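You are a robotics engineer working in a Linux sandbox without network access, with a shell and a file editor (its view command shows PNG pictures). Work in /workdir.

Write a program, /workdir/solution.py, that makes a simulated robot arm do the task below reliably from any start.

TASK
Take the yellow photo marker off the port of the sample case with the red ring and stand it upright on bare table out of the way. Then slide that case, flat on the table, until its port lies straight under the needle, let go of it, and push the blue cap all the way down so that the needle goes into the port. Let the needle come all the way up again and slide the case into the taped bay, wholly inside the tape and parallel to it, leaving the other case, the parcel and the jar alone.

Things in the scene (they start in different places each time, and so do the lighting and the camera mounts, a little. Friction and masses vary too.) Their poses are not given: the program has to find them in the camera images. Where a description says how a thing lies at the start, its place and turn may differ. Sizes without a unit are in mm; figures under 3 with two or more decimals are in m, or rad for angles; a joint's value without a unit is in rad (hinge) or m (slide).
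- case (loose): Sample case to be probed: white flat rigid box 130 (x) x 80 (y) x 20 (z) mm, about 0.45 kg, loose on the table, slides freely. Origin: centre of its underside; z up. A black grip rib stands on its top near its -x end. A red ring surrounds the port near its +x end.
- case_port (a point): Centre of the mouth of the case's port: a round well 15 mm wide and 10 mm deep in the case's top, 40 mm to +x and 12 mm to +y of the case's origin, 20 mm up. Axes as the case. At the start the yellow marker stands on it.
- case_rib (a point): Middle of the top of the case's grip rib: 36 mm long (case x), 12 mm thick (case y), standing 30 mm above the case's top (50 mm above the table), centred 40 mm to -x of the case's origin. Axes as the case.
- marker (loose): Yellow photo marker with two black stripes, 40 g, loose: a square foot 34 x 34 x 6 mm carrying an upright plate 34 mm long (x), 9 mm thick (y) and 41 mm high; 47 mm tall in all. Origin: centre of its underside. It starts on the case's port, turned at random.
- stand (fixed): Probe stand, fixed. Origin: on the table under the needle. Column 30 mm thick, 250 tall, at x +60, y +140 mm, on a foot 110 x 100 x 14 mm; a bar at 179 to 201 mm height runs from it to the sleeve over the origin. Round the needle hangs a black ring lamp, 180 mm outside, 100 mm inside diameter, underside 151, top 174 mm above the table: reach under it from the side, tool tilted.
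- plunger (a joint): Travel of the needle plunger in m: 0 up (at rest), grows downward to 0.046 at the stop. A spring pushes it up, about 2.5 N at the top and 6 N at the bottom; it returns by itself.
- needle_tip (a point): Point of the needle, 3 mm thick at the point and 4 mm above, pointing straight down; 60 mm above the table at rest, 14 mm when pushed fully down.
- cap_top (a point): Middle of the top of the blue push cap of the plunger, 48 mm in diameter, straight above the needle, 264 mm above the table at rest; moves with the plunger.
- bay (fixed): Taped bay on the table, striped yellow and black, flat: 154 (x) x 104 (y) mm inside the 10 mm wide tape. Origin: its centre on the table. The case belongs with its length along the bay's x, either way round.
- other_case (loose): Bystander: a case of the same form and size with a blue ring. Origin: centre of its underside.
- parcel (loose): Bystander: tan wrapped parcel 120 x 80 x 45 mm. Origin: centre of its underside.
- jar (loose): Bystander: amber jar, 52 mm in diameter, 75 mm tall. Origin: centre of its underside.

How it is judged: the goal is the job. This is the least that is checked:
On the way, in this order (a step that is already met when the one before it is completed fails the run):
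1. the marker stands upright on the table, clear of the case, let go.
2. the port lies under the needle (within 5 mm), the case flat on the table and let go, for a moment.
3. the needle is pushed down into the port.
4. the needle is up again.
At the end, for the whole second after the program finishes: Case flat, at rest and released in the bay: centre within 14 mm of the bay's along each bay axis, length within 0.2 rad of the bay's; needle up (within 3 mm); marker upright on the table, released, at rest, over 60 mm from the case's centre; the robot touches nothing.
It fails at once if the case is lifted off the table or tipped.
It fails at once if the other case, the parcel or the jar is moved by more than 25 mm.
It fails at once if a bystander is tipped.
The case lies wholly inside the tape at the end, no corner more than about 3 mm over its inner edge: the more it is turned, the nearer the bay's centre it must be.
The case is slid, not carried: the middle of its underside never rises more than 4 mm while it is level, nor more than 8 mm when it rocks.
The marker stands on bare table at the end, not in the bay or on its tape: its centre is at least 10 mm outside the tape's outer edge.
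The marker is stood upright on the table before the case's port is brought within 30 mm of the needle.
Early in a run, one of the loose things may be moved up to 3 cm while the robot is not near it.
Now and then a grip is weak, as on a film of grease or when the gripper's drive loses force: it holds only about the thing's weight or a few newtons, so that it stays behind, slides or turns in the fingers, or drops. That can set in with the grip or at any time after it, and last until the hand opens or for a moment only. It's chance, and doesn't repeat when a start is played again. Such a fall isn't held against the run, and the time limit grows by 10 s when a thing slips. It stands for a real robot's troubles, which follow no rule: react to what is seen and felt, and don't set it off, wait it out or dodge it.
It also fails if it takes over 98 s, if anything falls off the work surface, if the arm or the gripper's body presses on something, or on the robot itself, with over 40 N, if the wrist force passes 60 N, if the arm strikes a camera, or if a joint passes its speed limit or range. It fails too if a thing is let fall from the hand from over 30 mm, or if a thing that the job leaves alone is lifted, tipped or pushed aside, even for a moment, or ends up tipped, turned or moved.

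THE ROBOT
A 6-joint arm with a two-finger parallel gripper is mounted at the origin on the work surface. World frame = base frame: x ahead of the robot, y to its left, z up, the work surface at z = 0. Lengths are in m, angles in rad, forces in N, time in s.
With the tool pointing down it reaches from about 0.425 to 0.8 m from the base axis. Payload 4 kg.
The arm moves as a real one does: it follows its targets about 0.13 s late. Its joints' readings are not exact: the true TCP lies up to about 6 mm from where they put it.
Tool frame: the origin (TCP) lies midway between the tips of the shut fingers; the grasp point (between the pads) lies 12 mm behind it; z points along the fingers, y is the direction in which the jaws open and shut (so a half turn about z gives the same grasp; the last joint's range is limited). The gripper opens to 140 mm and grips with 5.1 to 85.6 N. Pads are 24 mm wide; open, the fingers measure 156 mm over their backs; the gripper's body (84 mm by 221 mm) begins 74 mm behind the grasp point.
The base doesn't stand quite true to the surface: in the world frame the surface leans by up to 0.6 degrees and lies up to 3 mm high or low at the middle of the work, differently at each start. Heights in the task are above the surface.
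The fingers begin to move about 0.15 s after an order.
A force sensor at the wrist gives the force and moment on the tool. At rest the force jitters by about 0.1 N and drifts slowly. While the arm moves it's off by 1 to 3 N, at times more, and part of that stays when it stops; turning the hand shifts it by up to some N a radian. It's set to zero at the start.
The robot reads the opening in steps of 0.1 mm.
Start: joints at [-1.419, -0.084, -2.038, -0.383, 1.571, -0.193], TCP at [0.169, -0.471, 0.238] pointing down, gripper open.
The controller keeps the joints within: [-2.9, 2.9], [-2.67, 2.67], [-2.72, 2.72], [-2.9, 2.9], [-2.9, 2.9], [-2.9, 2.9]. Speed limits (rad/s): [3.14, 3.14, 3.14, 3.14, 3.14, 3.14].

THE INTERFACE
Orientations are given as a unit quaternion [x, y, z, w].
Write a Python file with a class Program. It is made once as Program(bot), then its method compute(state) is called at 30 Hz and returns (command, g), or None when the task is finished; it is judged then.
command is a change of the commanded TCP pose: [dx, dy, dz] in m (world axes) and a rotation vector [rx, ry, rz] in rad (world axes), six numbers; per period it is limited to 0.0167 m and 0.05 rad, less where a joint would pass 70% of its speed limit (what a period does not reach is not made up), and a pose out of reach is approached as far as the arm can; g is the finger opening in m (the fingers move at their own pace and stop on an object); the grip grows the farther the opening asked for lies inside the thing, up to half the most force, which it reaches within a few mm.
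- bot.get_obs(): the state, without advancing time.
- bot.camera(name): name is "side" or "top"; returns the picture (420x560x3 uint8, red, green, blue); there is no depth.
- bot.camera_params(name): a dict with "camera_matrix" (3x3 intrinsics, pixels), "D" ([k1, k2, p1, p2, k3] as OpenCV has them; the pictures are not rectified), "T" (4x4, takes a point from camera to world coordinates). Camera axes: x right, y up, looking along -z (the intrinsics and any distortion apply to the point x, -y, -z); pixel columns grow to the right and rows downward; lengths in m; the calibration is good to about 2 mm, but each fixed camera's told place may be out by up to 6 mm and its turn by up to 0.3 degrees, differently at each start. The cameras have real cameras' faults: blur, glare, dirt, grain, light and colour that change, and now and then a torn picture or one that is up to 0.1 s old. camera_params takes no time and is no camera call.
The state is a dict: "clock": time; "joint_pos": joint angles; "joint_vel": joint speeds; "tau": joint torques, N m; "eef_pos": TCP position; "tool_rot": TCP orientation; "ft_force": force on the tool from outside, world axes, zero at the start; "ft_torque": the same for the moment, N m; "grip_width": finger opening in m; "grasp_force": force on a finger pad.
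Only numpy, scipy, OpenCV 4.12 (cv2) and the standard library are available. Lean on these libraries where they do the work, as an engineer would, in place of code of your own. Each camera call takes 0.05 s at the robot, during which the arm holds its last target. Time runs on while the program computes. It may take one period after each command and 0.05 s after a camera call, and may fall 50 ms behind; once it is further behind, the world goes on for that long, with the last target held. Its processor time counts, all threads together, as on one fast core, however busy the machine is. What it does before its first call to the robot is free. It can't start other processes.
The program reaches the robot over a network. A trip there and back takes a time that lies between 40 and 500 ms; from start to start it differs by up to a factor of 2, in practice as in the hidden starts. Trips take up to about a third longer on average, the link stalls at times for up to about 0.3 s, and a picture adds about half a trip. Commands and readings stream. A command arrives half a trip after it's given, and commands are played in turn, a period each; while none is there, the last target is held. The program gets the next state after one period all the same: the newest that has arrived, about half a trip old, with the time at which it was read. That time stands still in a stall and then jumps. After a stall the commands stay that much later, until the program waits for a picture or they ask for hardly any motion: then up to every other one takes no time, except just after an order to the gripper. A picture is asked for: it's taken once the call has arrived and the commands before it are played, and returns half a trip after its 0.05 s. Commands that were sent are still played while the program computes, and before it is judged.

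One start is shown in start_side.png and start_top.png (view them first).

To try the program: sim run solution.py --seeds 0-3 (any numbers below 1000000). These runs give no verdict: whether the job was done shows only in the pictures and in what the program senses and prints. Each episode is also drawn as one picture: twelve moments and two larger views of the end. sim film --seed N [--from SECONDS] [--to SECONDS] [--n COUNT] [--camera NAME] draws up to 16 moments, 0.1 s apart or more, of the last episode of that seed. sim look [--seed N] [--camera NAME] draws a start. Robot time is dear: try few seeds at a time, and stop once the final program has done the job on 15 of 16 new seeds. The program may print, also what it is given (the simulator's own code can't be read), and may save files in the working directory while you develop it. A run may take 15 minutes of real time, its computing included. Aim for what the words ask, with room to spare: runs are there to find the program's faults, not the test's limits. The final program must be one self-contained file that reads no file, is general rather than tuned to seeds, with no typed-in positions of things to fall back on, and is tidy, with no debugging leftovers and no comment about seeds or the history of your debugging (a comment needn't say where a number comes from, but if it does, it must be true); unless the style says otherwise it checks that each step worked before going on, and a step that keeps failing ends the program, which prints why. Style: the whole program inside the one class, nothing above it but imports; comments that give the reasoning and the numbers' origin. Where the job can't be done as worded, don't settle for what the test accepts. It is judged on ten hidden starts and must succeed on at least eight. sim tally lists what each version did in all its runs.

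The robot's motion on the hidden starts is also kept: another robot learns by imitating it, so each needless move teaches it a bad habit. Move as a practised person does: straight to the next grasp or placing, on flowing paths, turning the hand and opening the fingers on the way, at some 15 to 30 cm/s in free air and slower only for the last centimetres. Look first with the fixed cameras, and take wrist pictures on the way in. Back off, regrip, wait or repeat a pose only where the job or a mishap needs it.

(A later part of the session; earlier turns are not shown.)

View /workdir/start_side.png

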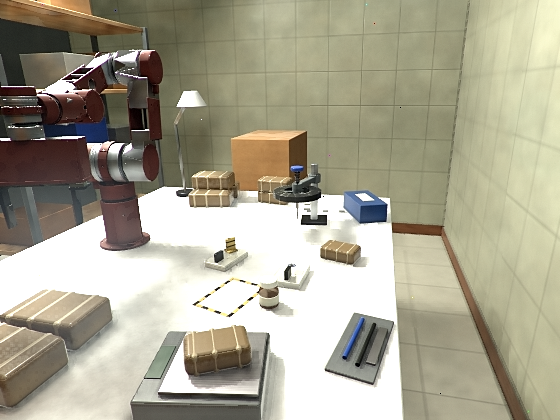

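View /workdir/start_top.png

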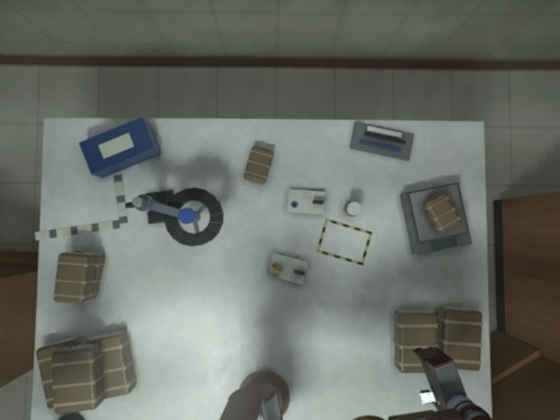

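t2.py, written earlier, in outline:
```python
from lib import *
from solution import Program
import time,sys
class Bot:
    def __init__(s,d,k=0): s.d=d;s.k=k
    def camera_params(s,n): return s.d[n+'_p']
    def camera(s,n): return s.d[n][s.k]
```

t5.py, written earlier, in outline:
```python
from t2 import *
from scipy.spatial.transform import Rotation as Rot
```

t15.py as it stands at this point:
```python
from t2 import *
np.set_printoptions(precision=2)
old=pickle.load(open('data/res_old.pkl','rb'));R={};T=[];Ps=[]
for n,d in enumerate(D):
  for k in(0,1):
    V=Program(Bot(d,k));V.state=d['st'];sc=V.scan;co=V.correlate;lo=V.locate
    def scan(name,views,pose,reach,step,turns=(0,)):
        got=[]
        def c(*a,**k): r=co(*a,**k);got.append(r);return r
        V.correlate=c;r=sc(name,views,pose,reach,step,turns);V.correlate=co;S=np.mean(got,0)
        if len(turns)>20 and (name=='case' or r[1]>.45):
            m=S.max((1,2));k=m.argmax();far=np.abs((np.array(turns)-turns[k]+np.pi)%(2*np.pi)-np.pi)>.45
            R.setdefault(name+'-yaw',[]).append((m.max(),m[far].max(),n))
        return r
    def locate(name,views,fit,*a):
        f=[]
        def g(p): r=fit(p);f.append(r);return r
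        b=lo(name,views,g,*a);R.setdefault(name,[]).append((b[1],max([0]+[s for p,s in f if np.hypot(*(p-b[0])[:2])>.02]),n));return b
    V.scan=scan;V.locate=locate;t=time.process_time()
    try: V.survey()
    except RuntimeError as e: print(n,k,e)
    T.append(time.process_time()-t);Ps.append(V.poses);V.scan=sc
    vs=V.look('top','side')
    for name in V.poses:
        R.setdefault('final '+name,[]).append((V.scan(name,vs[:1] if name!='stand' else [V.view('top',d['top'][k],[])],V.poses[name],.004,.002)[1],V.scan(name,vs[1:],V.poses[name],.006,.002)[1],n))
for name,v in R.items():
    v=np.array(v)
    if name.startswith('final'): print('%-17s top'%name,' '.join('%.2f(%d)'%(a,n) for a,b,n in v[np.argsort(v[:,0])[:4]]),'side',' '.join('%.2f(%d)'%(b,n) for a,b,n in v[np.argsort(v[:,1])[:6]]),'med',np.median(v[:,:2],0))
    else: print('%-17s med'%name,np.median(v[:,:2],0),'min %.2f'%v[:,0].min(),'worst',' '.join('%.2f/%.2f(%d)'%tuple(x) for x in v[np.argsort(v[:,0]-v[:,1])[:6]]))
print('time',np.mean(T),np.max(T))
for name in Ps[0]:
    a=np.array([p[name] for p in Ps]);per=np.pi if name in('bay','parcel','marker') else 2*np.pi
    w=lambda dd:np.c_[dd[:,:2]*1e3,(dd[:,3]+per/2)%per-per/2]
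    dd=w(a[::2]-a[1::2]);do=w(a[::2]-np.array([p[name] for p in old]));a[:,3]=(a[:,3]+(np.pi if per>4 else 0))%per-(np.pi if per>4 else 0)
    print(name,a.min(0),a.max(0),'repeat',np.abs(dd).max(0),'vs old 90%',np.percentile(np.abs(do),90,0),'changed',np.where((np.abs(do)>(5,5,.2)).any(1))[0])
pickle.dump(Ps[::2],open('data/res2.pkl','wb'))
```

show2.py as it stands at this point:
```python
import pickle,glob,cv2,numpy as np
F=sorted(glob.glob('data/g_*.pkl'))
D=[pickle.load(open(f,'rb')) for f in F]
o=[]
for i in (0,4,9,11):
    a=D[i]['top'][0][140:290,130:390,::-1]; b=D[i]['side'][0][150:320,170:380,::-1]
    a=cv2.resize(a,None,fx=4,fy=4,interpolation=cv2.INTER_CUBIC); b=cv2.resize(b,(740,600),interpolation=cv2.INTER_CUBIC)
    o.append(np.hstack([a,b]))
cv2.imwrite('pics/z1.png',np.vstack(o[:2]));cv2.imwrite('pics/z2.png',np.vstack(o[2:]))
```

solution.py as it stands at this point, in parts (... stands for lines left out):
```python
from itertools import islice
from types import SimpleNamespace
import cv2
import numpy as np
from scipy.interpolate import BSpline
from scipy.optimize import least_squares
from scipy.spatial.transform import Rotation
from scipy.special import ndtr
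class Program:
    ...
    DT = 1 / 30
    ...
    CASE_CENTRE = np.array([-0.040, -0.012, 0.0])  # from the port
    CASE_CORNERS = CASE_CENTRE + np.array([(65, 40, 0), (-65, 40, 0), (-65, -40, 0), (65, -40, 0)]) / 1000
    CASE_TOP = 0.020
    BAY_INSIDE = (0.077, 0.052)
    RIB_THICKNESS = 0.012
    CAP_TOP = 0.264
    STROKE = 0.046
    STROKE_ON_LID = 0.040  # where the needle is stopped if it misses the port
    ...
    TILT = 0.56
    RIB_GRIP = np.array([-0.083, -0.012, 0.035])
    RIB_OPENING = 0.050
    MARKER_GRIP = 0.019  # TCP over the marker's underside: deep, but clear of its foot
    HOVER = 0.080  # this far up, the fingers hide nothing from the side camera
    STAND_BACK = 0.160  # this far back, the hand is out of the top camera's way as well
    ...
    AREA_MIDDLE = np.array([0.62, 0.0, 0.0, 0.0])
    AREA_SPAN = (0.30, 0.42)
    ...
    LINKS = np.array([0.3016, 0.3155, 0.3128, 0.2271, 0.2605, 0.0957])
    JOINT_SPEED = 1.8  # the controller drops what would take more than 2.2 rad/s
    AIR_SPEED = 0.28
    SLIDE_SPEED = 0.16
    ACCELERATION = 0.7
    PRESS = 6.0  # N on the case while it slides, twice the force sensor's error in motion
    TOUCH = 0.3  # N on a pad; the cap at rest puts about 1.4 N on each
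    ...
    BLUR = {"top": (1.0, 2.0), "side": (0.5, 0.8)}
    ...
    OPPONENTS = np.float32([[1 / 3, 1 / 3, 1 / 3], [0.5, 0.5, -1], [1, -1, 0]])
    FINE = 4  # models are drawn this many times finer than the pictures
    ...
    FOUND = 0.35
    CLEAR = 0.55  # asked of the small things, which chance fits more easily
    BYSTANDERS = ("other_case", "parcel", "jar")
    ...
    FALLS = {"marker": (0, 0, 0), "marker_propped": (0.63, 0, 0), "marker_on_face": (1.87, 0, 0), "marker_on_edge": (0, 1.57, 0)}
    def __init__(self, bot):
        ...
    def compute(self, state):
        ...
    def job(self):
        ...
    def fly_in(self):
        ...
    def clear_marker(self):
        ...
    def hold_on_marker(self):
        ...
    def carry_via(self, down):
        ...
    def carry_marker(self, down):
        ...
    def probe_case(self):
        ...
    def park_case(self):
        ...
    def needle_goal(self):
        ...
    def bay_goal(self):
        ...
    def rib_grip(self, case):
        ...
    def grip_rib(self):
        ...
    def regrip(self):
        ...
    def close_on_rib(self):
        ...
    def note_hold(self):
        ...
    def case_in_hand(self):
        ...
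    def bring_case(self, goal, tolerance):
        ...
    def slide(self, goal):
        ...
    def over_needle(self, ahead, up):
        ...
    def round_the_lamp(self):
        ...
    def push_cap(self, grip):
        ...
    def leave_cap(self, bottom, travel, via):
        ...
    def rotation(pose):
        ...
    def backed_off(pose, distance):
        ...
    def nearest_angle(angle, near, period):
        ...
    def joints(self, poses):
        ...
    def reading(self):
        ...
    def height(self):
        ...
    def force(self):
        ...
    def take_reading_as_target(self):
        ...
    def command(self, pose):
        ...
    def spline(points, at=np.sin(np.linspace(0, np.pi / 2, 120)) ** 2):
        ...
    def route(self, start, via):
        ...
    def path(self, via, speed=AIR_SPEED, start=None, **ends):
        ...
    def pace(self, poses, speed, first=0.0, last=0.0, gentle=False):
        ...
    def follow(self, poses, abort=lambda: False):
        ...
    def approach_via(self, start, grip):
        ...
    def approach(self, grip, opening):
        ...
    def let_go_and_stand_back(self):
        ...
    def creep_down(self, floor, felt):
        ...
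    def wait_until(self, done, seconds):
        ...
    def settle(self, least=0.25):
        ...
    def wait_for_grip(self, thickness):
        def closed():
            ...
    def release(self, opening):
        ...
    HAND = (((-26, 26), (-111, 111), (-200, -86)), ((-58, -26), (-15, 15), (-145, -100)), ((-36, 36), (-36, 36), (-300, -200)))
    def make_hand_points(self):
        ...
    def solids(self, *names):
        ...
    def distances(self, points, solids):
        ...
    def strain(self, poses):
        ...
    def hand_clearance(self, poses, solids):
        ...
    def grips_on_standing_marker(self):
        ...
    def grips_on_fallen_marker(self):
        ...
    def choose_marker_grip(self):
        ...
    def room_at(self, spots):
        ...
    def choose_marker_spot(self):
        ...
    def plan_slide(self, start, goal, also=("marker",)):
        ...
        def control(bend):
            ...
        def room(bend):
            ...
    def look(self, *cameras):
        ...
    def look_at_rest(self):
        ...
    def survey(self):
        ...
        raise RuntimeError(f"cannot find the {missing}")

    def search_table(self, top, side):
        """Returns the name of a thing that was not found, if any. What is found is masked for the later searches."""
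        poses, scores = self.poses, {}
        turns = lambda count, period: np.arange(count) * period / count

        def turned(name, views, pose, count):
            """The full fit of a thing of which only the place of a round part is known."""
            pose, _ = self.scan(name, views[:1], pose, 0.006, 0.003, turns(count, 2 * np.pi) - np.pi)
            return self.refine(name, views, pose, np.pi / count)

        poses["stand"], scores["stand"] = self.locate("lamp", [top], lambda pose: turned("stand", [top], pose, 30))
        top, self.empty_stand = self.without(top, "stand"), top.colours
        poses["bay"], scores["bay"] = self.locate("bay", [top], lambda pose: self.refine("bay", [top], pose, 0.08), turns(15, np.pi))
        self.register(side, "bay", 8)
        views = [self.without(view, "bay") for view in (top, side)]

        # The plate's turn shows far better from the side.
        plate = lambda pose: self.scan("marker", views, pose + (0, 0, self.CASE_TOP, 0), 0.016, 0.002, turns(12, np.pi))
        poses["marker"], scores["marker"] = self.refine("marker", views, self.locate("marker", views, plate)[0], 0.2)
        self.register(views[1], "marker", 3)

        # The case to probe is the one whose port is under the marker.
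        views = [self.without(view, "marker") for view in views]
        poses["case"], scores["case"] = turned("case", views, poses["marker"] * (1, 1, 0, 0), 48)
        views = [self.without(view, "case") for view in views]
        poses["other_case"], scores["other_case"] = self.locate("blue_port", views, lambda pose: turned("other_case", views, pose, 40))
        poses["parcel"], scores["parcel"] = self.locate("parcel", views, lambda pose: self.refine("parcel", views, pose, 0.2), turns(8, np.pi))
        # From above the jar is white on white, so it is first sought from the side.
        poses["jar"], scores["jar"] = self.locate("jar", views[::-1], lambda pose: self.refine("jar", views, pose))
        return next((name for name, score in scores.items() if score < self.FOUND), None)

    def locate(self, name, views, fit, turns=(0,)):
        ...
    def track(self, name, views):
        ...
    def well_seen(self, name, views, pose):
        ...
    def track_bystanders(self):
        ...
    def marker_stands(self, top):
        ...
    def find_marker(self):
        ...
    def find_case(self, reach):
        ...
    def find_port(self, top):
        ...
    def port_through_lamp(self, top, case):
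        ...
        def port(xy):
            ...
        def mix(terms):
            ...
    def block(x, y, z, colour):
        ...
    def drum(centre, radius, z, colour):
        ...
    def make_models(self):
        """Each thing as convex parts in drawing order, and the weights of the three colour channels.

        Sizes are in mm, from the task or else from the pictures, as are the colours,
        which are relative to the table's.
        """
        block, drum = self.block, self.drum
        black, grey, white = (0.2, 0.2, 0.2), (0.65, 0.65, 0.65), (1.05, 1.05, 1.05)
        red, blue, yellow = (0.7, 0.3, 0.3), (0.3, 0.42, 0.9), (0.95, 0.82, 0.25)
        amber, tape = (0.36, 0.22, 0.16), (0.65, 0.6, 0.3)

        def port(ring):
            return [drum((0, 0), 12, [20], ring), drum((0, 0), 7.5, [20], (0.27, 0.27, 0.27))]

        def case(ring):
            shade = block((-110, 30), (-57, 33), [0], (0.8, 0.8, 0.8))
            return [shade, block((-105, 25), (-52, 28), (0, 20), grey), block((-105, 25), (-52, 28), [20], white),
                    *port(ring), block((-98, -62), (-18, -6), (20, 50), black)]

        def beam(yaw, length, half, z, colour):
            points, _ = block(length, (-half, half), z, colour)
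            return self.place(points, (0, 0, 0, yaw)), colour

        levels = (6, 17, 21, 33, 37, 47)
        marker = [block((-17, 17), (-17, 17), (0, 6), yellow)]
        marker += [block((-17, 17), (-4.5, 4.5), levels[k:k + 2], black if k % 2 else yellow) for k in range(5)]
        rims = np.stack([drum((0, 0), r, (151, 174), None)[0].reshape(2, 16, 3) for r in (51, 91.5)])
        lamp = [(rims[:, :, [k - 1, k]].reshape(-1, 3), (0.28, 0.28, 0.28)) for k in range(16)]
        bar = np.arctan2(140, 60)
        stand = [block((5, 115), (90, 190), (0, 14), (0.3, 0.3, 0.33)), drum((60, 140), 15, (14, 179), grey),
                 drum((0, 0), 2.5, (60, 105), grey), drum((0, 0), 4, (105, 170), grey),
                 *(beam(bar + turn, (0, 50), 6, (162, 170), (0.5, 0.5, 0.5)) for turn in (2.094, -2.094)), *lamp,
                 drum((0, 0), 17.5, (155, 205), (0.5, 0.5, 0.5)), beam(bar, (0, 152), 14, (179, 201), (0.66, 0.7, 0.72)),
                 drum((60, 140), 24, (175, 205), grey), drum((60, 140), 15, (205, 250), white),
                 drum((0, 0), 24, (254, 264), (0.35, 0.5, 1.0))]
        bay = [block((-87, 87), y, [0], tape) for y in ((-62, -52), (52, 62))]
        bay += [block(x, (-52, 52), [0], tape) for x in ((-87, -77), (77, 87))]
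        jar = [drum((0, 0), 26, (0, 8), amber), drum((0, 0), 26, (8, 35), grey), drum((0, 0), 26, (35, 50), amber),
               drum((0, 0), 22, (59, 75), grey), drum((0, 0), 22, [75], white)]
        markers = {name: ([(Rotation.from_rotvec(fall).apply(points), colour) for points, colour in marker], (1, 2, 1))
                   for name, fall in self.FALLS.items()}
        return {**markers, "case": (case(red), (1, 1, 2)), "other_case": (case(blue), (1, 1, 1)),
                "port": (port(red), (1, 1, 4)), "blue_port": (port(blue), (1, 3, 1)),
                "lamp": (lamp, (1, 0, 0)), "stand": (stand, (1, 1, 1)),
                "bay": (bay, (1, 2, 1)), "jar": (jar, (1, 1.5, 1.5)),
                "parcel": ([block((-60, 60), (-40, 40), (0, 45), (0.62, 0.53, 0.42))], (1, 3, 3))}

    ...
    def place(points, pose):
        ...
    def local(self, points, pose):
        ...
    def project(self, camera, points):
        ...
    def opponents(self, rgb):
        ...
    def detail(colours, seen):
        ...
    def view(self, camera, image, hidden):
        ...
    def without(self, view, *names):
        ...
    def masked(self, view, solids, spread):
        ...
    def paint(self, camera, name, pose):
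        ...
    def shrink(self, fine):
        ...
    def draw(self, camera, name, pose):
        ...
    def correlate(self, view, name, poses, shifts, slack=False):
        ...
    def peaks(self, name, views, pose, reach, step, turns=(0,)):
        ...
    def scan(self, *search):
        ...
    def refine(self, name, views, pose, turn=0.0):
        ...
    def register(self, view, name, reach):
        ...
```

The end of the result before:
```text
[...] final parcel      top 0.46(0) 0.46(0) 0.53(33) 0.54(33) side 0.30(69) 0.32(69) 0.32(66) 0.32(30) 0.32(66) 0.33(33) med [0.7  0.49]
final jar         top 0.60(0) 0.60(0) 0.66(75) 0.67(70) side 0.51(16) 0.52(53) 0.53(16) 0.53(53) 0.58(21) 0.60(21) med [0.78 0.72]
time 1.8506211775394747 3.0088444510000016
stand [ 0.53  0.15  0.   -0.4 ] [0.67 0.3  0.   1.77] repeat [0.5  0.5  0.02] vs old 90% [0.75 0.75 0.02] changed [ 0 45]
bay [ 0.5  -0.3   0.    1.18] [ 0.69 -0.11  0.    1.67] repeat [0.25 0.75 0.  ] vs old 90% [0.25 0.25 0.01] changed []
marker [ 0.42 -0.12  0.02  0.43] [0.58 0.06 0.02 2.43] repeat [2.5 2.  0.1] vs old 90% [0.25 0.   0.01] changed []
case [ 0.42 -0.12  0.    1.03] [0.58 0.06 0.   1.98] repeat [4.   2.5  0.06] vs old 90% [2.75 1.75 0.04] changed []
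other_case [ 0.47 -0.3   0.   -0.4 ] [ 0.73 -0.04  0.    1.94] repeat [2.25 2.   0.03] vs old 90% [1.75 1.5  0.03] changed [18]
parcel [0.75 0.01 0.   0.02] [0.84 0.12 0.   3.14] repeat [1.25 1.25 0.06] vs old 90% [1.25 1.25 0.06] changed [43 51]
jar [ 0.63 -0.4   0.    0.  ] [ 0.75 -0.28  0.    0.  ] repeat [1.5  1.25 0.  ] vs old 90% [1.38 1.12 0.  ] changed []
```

```bash
cd /workdir && cat > ed.py <<'EOF'
s=open('solution.py').read()
def rep(a,b,n=1):
    global s
    assert s.count(a)==n,(s.count(a),a)
    s=s.replace(a,b)
a=s.index('        def turned(name'); b=s.index('        return next((name for name, score')
s=s[:a]+'''        def turned(name, views, pose, count, round_part):
            """The pose turned so that the model fits. The round part is masked, as it fits at any turn."""
            views = [self.masked(view, [self.place(points, pose) for points, _ in self.models[round_part][0]], 3) for view in views]
            return self.scan(name, views, pose, 0.006, 0.003, turns(count, 2 * np.pi) - np.pi)[0]

        poses["bay"], scores["bay"] = self.locate("bay", [top], lambda pose: self.refine("bay", [top], pose, 0.08), turns(15, np.pi))
        self.register(side, "bay", 8)
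        pose, _ = self.locate("lamp", [top], lambda pose: self.scan("lamp", [top], pose, 0.005, 0.001))
        poses["stand"], scores["stand"] = self.refine("stand", [top], turned("column", [top, side], pose, 24, "lamp"), 0.1)
        self.empty_stand = top.colours
        views = [self.without(top, "stand", "bay"), self.without(side, "bay")]

        # The plate's turn shows far better from the side.
        plate = lambda pose: self.scan("marker", views, pose + (0, 0, self.CASE_TOP, 0), 0.016, 0.002, turns(12, np.pi))
        poses["marker"], scores["marker"] = self.refine("marker", views, self.locate("marker", views, plate)[0], 0.2)
        self.register(views[1], "marker", 3)

        # The case to probe is the one whose port is under the marker.
        views = [self.without(view, "marker") for view in views]
        whole_case = lambda name, pose: self.refine(name, views, turned(name, views[:1], pose, 40, "port"), 0.08)
        poses["case"], scores["case"] = whole_case("case", poses["marker"] * (1, 1, 0, 0))
        views = [self.without(view, "case") for view in views]
        poses["other_case"], scores["other_case"] = self.locate("blue_port", views, lambda pose: whole_case("other_case", pose))
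        poses["parcel"], scores["parcel"] = self.locate("parcel", views, lambda pose: self.refine("parcel", views, pose, 0.2), turns(8, np.pi))
        # From above the jar is white on white, so it is first sought from the side.
        poses["jar"], scores["jar"] = self.locate("jar", views[::-1], lambda pose: self.refine("jar", views, pose))
'''+s[b:]
rep('''        stand = [block((5, 115), (90, 190), (0, 14), (0.3, 0.3, 0.33)), drum((60, 140), 15, (14, 179), grey),
                 drum((0, 0), 2.5,''','''        column = [block((5, 115), (90, 190), (0, 14), (0.3, 0.3, 0.33)), drum((60, 140), 15, (14, 179), grey),
                  drum((60, 140), 24, (175, 205), grey), drum((60, 140), 15, (205, 250), white)]
        stand = [*column[:2], drum((0, 0), 2.5,''')
rep('''                 drum((60, 140), 24, (175, 205), grey), drum((60, 140), 15, (205, 250), white),
                 drum((0, 0), 24''','''                 *column[2:], drum((0, 0), 24''')
rep('''"stand": (stand, (1, 1, 1)),''','''"column": (column, (1, 1, 1)), "stand": (stand, (1, 1, 1)),''')
open('solution.py','w').write(s)
EOF
python3 ed.py; sed -i "s/(name=='case' or r\[1\]>.45)/(name!='other_case' or r[1]>.4)/" t15.py; python3 t15.py
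python3 - <<'EOF'
from t2 import *
import cProfile,pstats
def f():
    for d in D[:10]:
        V=Program(Bot(d));V.state=d['st'];V.survey()
cProfile.run('f()','/tmp/p');pstats.Stats('/tmp/p').sort_stats('tottime').print_stats(14)
EOF
```

```text
bay               med [0.72 0.  ] min 0.55 worst 0.55/0.46(25) 0.55/0.46(25) 0.68/0.44(33) 0.68/0.44(33) 0.67/0.43(29) 0.68/0.43(29)
lamp              med [0.77 0.  ] min 0.55 worst 0.55/0.00(66) 0.55/0.00(66) 0.58/0.00(69) 0.59/0.00(69) 0.65/0.00(50) 0.65/0.00(50)
column-yaw        med [0.51 0.23] min 0.21 worst 0.22/0.21(64) 0.22/0.21(64) 0.21/0.17(13) 0.22/0.17(13) 0.30/0.24(6) 0.30/0.24(6)
marker            med [0.74 0.  ] min 0.61 worst 0.69/0.35(2) 0.70/0.34(2) 0.61/0.00(33) 0.61/0.00(33) 0.68/0.00(47) 0.69/0.00(10)
case-yaw          med [0.71 0.17] min 0.41 worst 0.43/0.24(25) 0.41/0.22(25) 0.63/0.26(75) 0.67/0.28(53) 0.67/0.28(53) 0.63/0.23(75)
other_case-yaw    med [0.72 0.22] min 0.44 worst 0.56/0.52(25) 0.47/0.40(26) 0.44/0.36(39) 0.47/0.40(26) 0.44/0.36(39) 0.63/0.52(43)
blue_port         med [0.78 0.  ] min 0.68 worst 0.73/0.34(25) 0.72/0.28(60) 0.72/0.28(60) 0.79/0.31(43) 0.79/0.31(26) 0.79/0.30(26)
parcel            med [0.58 0.  ] min 0.42 worst 0.42/0.28(0) 0.42/0.24(0) 0.56/0.37(51) 0.56/0.36(51) 0.43/0.21(33) 0.43/0.21(33)
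jar               med [0.76 0.  ] min 0.63 worst 0.65/0.47(16) 0.66/0.47(16) 0.65/0.29(24) 0.65/0.23(53) 0.67/0.23(47) 0.66/0.22(53)
final bay         top 0.55(25) 0.55(25) 0.60(10) 0.60(10) side 0.46(51) 0.46(51) 0.47(14) 0.49(14) 0.49(25) 0.49(44) med [0.72 0.57]
final stand       top 0.52(66) 0.53(66) 0.54(69) 0.55(69) side 0.24(66) 0.24(66) 0.25(47) 0.25(47) 0.25(16) 0.25(7) med [0.83 0.51]
final marker      top 0.66(2) 0.68(2) 0.69(24) 0.69(24) side 0.43(33) 0.43(33) 0.52(47) 0.53(47) 0.56(10) 0.59(10) med [0.82 0.67]
final case        top 0.45(53) 0.45(55) 0.45(24) 0.46(53) side 0.48(53) 0.49(53) 0.49(38) 0.49(38) 0.51(41) 0.51(41) med [0.56 0.64]
final other_case  top 0.68(57) 0.68(57) 0.68(25) 0.69(25) side 0.56(16) 0.57(16) 0.62(53) 0.64(53) 0.64(28) 0.64(28) med [0.8  0.78]
final parcel      top 0.46(0) 0.46(0) 0.53(33) 0.54(33) side 0.30(69) 0.32(69) 0.32(66) 0.32(30) 0.32(66) 0.33(33) med [0.7  0.49]
final jar         top 0.60(0) 0.60(0) 0.66(75) 0.67(70) side 0.51(16) 0.52(53) 0.53(16) 0.53(53) 0.58(21) 0.60(21) med [0.78 0.72]
time 1.8798696795921062 2.6844082030000003
bay [ 0.5  -0.3   0.    1.18] [ 0.69 -0.11  0.    1.67] repeat [0.25 0.75 0.  ] vs old 90% [0.25 0.25 0.01] changed []
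stand [ 0.53  0.15  0.   -0.41] [0.67 0.3  0.   0.3 ] repeat [0.75 0.5  0.02] vs old 90% [1.   0.75 0.02] changed [45]
marker [ 0.42 -0.12  0.02  0.43] [0.58 0.06 0.02 2.43] repeat [2.5 2.  0.1] vs old 90% [0.25 0.   0.01] changed []
case [ 0.42 -0.12  0.    1.01] [0.58 0.07 0.   2.  ] repeat [5.   3.25 0.08] vs old 90% [2.75 2.13 0.04] changed []
other_case [ 0.47 -0.3   0.    0.89] [ 0.73 -0.04  0.    1.94] repeat [1.75 2.75 0.05] vs old 90% [1.62 1.75 0.03] changed []
parcel [0.75 0.01 0.   0.02] [0.84 0.12 0.   3.14] repeat [1.25 1.25 0.06] vs old 90% [1.25 1.25 0.06] changed [43 51]
jar [ 0.63 -0.4   0.    0.  ] [ 0.75 -0.28  0.    0.  ] repeat [1.5  1.25 0.  ] vs old 90% [1.38 1.12 0.  ] changed []
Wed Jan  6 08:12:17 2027    /tmp/p

         884840 function calls in 21.801 seconds

   Ordered by: internal time
   List reduced from 182 to 14 due to restriction <14>

   ncalls  tottime  percall  cumtime  percall filename:lineno(function)
     7992   13.310    0.002   13.310    0.002 {matchTemplate}
    11552    1.178    0.000    1.178    0.000 {GaussianBlur}
      448    0.685    0.002   20.063    0.045 /workdir/solution.py:1043(correlate)
     2664    0.682    0.000    4.290    0.002 /workdir/solution.py:1033(draw)
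     4572    0.679    0.000    1.031    0.000 /workdir/solution.py:980(project)
     2664    0.582    0.000    0.582    0.000 {resize}
    14765    0.551    0.000    0.551    0.000 {method 'reduce' of 'numpy.ufunc' objects}
     2664    0.341    0.000    2.042    0.001 /workdir/solution.py:1018(paint)
     3112    0.270    0.000    0.270    0.000 {built-in method numpy._core._multiarray_umath.c_einsum}
     2664    0.264    0.000    0.264    0.000 {remap}
    15518    0.216    0.000    0.216    0.000 {fillConvexPoly}
     3941    0.215    0.000    0.468    0.000 /workdir/solution.py:969(place)
      756    0.197    0.000   20.884    0.028 /workdir/solution.py:1068(peaks)
```

```bash
cd /workdir && sed -i 's/turned("column", \[top, side\], pose, 24, "lamp"), 0.1)/turned("column", [top, side], pose, 48, "lamp"), 0.07)/' solution.py && python3 t15.py | grep -e column -e stand -e time && python3 - <<'EOF'
from t2 import *
res=pickle.load(open('data/res2.pkl','rb'));O=[]
for n in(66,69,47,45,0,64):
    d=D[n];V=Program(Bot(d));V.state=d['st'];V.survey();P=V.poses;c=V.project('top',P['stand'][:3]+(0,0,.16)).astype(int)-(65,50)
    im=d['top'][0][c[1]:c[1]+90,c[0]:c[0]+105,::-1].astype(np.float32);im=(im/np.percentile(im,95)*230).clip(0,255).astype(np.uint8);im=cv2.resize(im,None,fx=5.6,fy=5.6,interpolation=cv2.INTER_CUBIC)
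    parts=V.models['stand'][0]
    for v,_ in [parts[0],parts[-1],parts[-2],V.drum((0,0),91.5,[174],None)]:
        uv=(V.project('top',V.place(v,P['stand']))-c+.5)*5.6-.5;cv2.polylines(im,[cv2.convexHull((uv*16).astype(np.int32))],True,(0,0,255),1,8,4)
    cv2.putText(im,str(n),(5,15),0,.5,(0,255,255));O.append(im)
cv2.imwrite('pics/z1.png',np.vstack([np.hstack(O[:3]),np.hstack(O[3:])]))
EOF
```

View /workdir/pics/z1.png

```text
column-yaw        med [0.64 0.24] min 0.30 worst 0.30/0.19(69) 0.31/0.19(69) 0.32/0.21(64) 0.32/0.21(64) 0.31/0.18(66) 0.31/0.18(66)
final stand       top 0.53(66) 0.53(66) 0.55(69) 0.55(69) side 0.24(66) 0.24(66) 0.25(47) 0.25(47) 0.25(16) 0.26(9) med [0.83 0.51]
time 1.9658165981249995 3.158050674000009
stand [ 0.53  0.15  0.   -0.41] [0.67 0.3  0.   0.3 ] repeat [0.25 0.5  0.  ] vs old 90% [0.75 0.62 0.02] changed [45]
```

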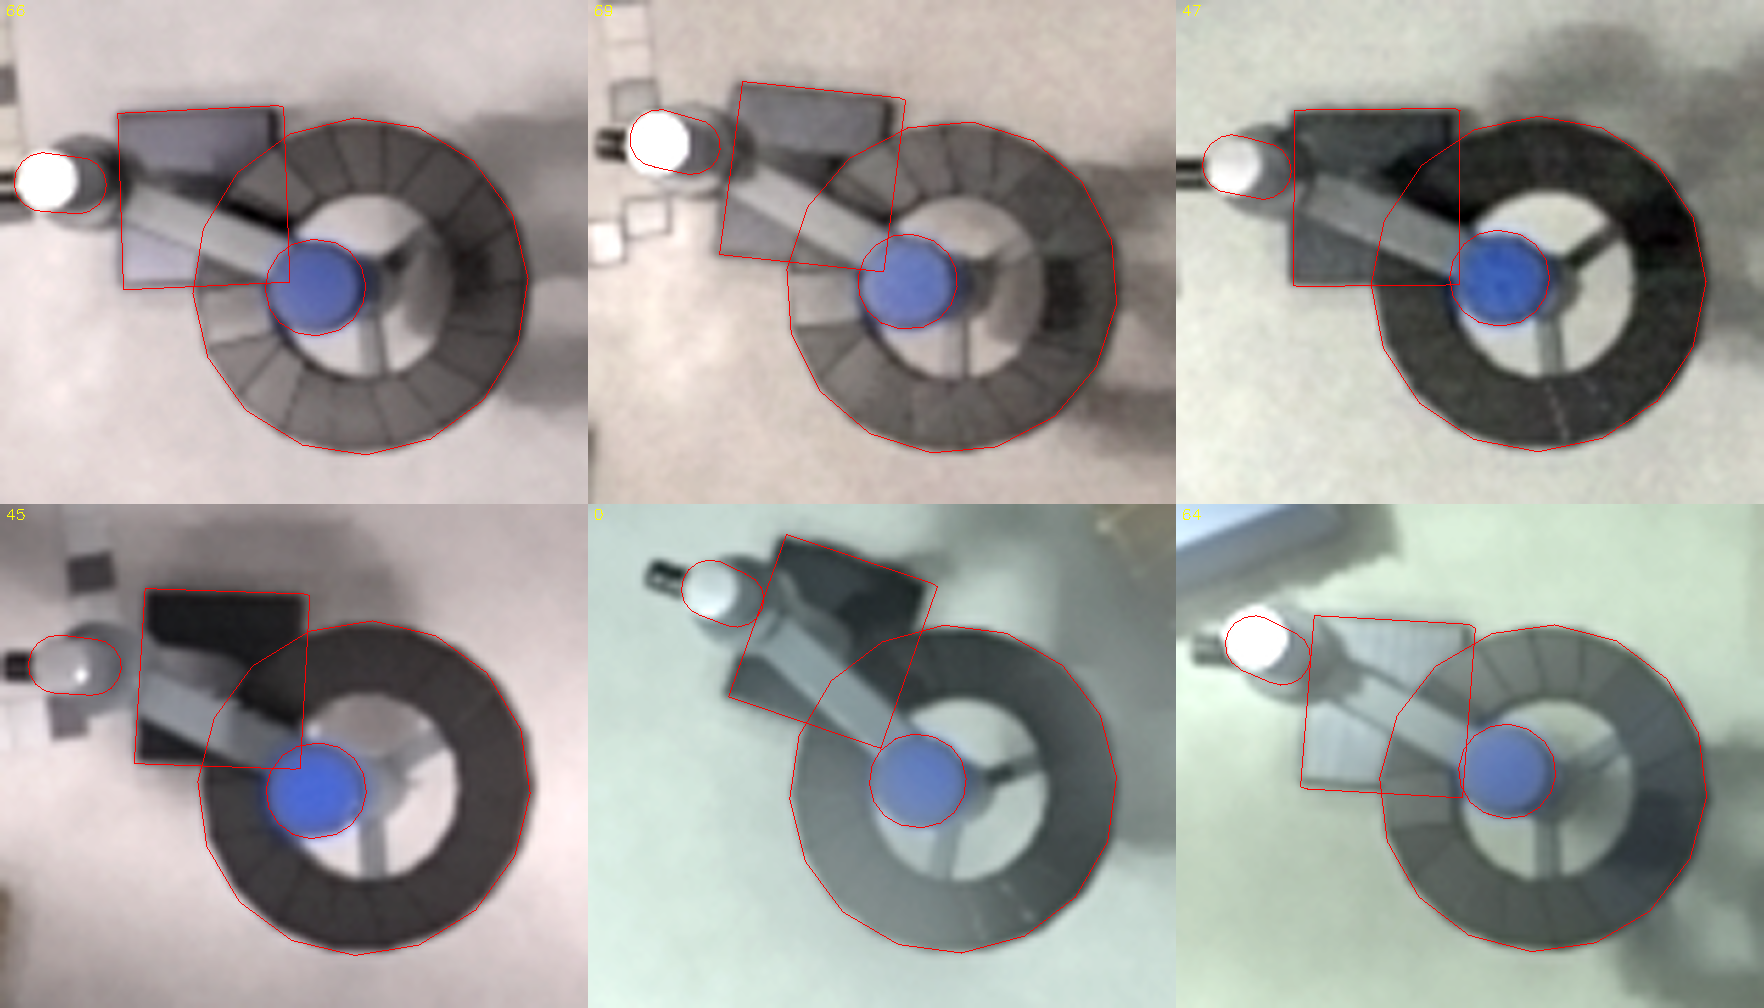

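```bash
cd /workdir && cat > t16.py <<'EOF'
from t5 import *
np.set_printoptions(precision=2);M=[]
for n,(d,P) in enumerate(zip(D,res)):
    V=Program(Bot(d));V.state=d['st'];V.poses={k:v.copy() for k,v in P.items()};V.take_reading_as_target();V.opening=.1
    try:
        g,th=V.choose_marker_grip();hov=V.backed_off(g,V.HOVER);st=V.target
        sw=st+(hov-st)*(.5,.5,.25,.6,.4);sw[:2]*=1.1*(np.hypot(*st[:2])+np.hypot(*hov[:2]))/2/np.hypot(*sw[:2])
        fly=V.path([sw,V.backed_off(hov,.06),hov]);V.target=hov;app=V.path(V.approach_via(hov,g));V.target=g
        t=time.process_time();e=V.choose_marker_spot();t=time.process_time()-t;car=V.path(V.carry_via(e));V.target=e;V.poses['marker']=np.r_[e[:2],0,e[3]]
        c=P['case'];rib=V.path(V.approach_via(e,V.rib_grip(c)));N=V.needle_goal();b=V.bay_goal()
        s1=V.plan_slide(c,N);s2=V.plan_slide(N,b);gr=V.rib_grip(N);V.target=gr
        up=V.path([V.backed_off(gr,.05),*V.round_the_lamp()[::-1],V.over_needle(0,.012)])
        al=np.vstack([fly,app,car,rib,V.rib_grip(s1),V.rib_grip(s2),up])
        outline=V.CASE_CENTRE+np.array([(x,y,0) for x in np.linspace(-.065,.065,14) for y in np.linspace(-.04,.04,9)])
        room=V.distances(V.place(outline,np.vstack([s1,s2]).T[:,:,None]),V.solids('stand','marker',*V.BYSTANDERS)).min()
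        M.append((n,V.strain(al).max(),V.hand_clearance(np.vstack([fly,app,car,rib]),V.solids('stand'))*1e3,V.hand_clearance(np.vstack([V.rib_grip(s1),V.rib_grip(s2)]),V.solids('stand'))*1e3,V.hand_clearance(al,V.solids(*V.BYSTANDERS))*1e3,room*1e3,t,np.hypot(*(e-g)[:2])))
    except RuntimeError as r: print(n,r)
M=np.array(M)
for k,(name,sg) in enumerate([('strain',-1),('lamp/air',1),('lamp/slide',1),('hand-byst',1),('case room',1),('spot time',-1),('carry',-1)],1):
    print(name,'med %.2f'%np.median(M[:,k]),' '.join('%.2f(%d)'%(m[k],m[0]) for m in M[np.argsort(sg*M[:,k])[:6]]))
EOF
python3 t16.py; grep -n "def search_table" -A52 solution.py; grep -n "stand = \[" -B3 -A16 solution.py;  awk '{ if (length($0)>135) print FNR": "length($0) }' solution.py
```

```text
strain med 0.00 0.14(60) 0.14(27) 0.14(49) 0.11(65) 0.07(7) 0.03(42)
lamp/air med 147.67 34.25(22) 39.83(55) 39.90(60) 53.26(58) 53.90(65) 56.07(24)
lamp/slide med 27.62 27.62(1) 27.62(5) 27.62(63) 27.62(69) 27.62(31) 27.62(45)
hand-byst med 38.66 13.92(51) 13.92(21) 13.92(61) 14.64(29) 15.01(55) 16.27(58)
case room med 31.54 4.26(62) 18.08(35) 18.76(67) 20.98(31) 21.94(43) 21.97(56)
spot time med 0.03 0.43(48) 0.37(43) 0.35(10) 0.28(52) 0.28(0) 0.27(31)
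carry med 0.10 0.13(23) 0.12(29) 0.12(53) 0.12(72) 0.12(66) 0.11(60)
746:    def search_table(self, top, side):
747-        """Returns the name of a thing that was not found, if any. What is found is masked for the later searches."""
748-        poses, scores = self.poses, {}
749-        turns = lambda count, period: np.arange(count) * period / count
750-
751-        def turned(name, views, pose, count, round_part):
752-            """The pose turned so that the model fits. The round part is masked, as it fits at any turn."""
753-            views = [self.masked(view, [self.place(points, pose) for points, _ in self.models[round_part][0]], 3) for view in views]
754-            return self.scan(name, views, pose, 0.006, 0.003, turns(count, 2 * np.pi) - np.pi)[0]
755-
756-        poses["bay"], scores["bay"] = self.locate("bay", [top], lambda pose: self.refine("bay", [top], pose, 0.08), turns(15, np.pi))
757-        self.register(side, "bay", 8)
758-        pose, _ = self.locate("lamp", [top], lambda pose: self.scan("lamp", [top], pose, 0.005, 0.001))
759-        poses["stand"], scores["stand"] = self.refine("stand", [top], turned("column", [top, side], pose, 48, "lamp"), 0.07)
760-        self.empty_stand = top.colours
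761-        views = [self.without(top, "stand", "bay"), self.without(side, "bay")]
762-
763-        # The plate's turn shows far better from the side.
764-        plate = lambda pose: self.scan("marker", views, pose + (0, 0, self.CASE_TOP, 0), 0.016, 0.002, turns(12, np.pi))
765-        poses["marker"], scores["marker"] = self.refine("marker", views, self.locate("marker", views, plate)[0], 0.2)
766-        self.register(views[1], "marker", 3)
767-
768-        # The case to probe is the one whose port is under the marker.
769-        views = [self.without(view, "marker") for view in views]
770-        whole_case = lambda name, pose: self.refine(name, views, turned(name, views[:1], pose, 40, "port"), 0.08)
771-        poses["case"], scores["case"] = whole_case("case", poses["marker"] * (1, 1, 0, 0))
772-        views = [self.without(view, "case") for view in views]
773-        poses["other_case"], scores["other_case"] = self.locate("blue_port", views, lambda pose: whole_case("other_case", pose))
774-        poses["parcel"], scores["parcel"] = self.locate("parcel", views, lambda pose: self.refine("parcel", views, pose, 0.2), turns(8, np.pi))
775-        # From above the jar is white on white, so it is first sought from the side.
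776-        poses["jar"], scores["jar"] = self.locate("jar", views[::-1], lambda pose: self.refine("jar", views, pose))
777-        return next((name for name, score in scores.items() if score < self.FOUND), None)
778-
779-    def locate(self, name, views, fit, turns=(0,)):
780-        """Searches all the table coarsely and fits the likeliest places, in one view after the other until the fit is good."""
781-        best = None, -1
782-        for view in views:
783-            # From the side a thing's size changes with distance, so the table is searched in three strips.
784-            strips = (-2, 0, 2) if view.camera == "side" else (0,)
785-            reach = self.AREA_SPAN[0], self.AREA_SPAN[1] / len(strips)
786-            places = [place for k in strips
787-                      for place in islice(self.peaks(name, [view], self.AREA_MIDDLE + (0, k * reach[1], 0, 0), reach, 0.005, turns), 3)]
788-            places.sort(key=lambda place: -place[1])
789-            # The coarse grid can cost the true place about 0.15 of its score.
790-            best = max([best] + [fit(pose) for pose, score in places[:3] if score > places[0][1] - 0.15], key=lambda found: found[1])
791-            if best[1] > (self.FOUND + self.CLEAR) / 2:
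792-                break
793-        return best
794-
795-    def track(self, name, views):
796-        """Follows a thing that may have been moved by up to 3 cm. True if it clearly fits better elsewhere."""
797-        old = self.poses[name]
798-        pose, _ = self.scan(name, views, old, 0.036, 0.002)
950-        bar = np.arctan2(140, 60)
951-        column = [block((5, 115), (90, 190), (0, 14), (0.3, 0.3, 0.33)), drum((60, 140), 15, (14, 179), grey),
952-                  drum((60, 140), 24, (175, 205), grey), drum((60, 140), 15, (205, 250), white)]
953:        stand = [*column[:2], drum((0, 0), 2.5, (60, 105), grey), drum((0, 0), 4, (105, 170), grey),
954-                 *(beam(bar + turn, (0, 50), 6, (162, 170), (0.5, 0.5, 0.5)) for turn in (2.094, -2.094)), *lamp,
955-                 drum((0, 0), 17.5, (155, 205), (0.5, 0.5, 0.5)), beam(bar, (0, 152), 14, (179, 201), (0.66, 0.7, 0.72)),
956-                 *column[2:], drum((0, 0), 24, (254, 264), (0.35, 0.5, 1.0))]
957-        bay = [block((-87, 87), y, [0], tape) for y in ((-62, -52), (52, 62))]
958-        bay += [block(x, (-52, 52), [0], tape) for x in ((-87, -77), (77, 87))]
959-        jar = [drum((0, 0), 26, (0, 8), amber), drum((0, 0), 26, (8, 35), grey), drum((0, 0), 26, (35, 50), amber),
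960-               drum((0, 0), 22, (59, 75), grey), drum((0, 0), 22, [75], white)]
961-        markers = {name: ([(Rotation.from_rotvec(fall).apply(points), colour) for points, colour in marker], (1, 2, 1))
962-                   for name, fall in self.FALLS.items()}
963-        return {**markers, "case": (case(red), (1, 1, 2)), "other_case": (case(blue), (1, 1, 1)),
964-                "port": (port(red), (1, 1, 4)), "blue_port": (port(blue), (1, 3, 1)),
965-                "lamp": (lamp, (1, 0, 0)), "column": (column, (1, 1, 1)), "stand": (stand, (1, 1, 1)),
966-                "bay": (bay, (1, 2, 1)), "jar": (jar, (1, 1.5, 1.5)),
967-                "parcel": ([block((-60, 60), (-40, 40), (0, 45), (0.62, 0.53, 0.42))], (1, 3, 3))}
968-
969-    @staticmethod
774: 143
787: 136
```

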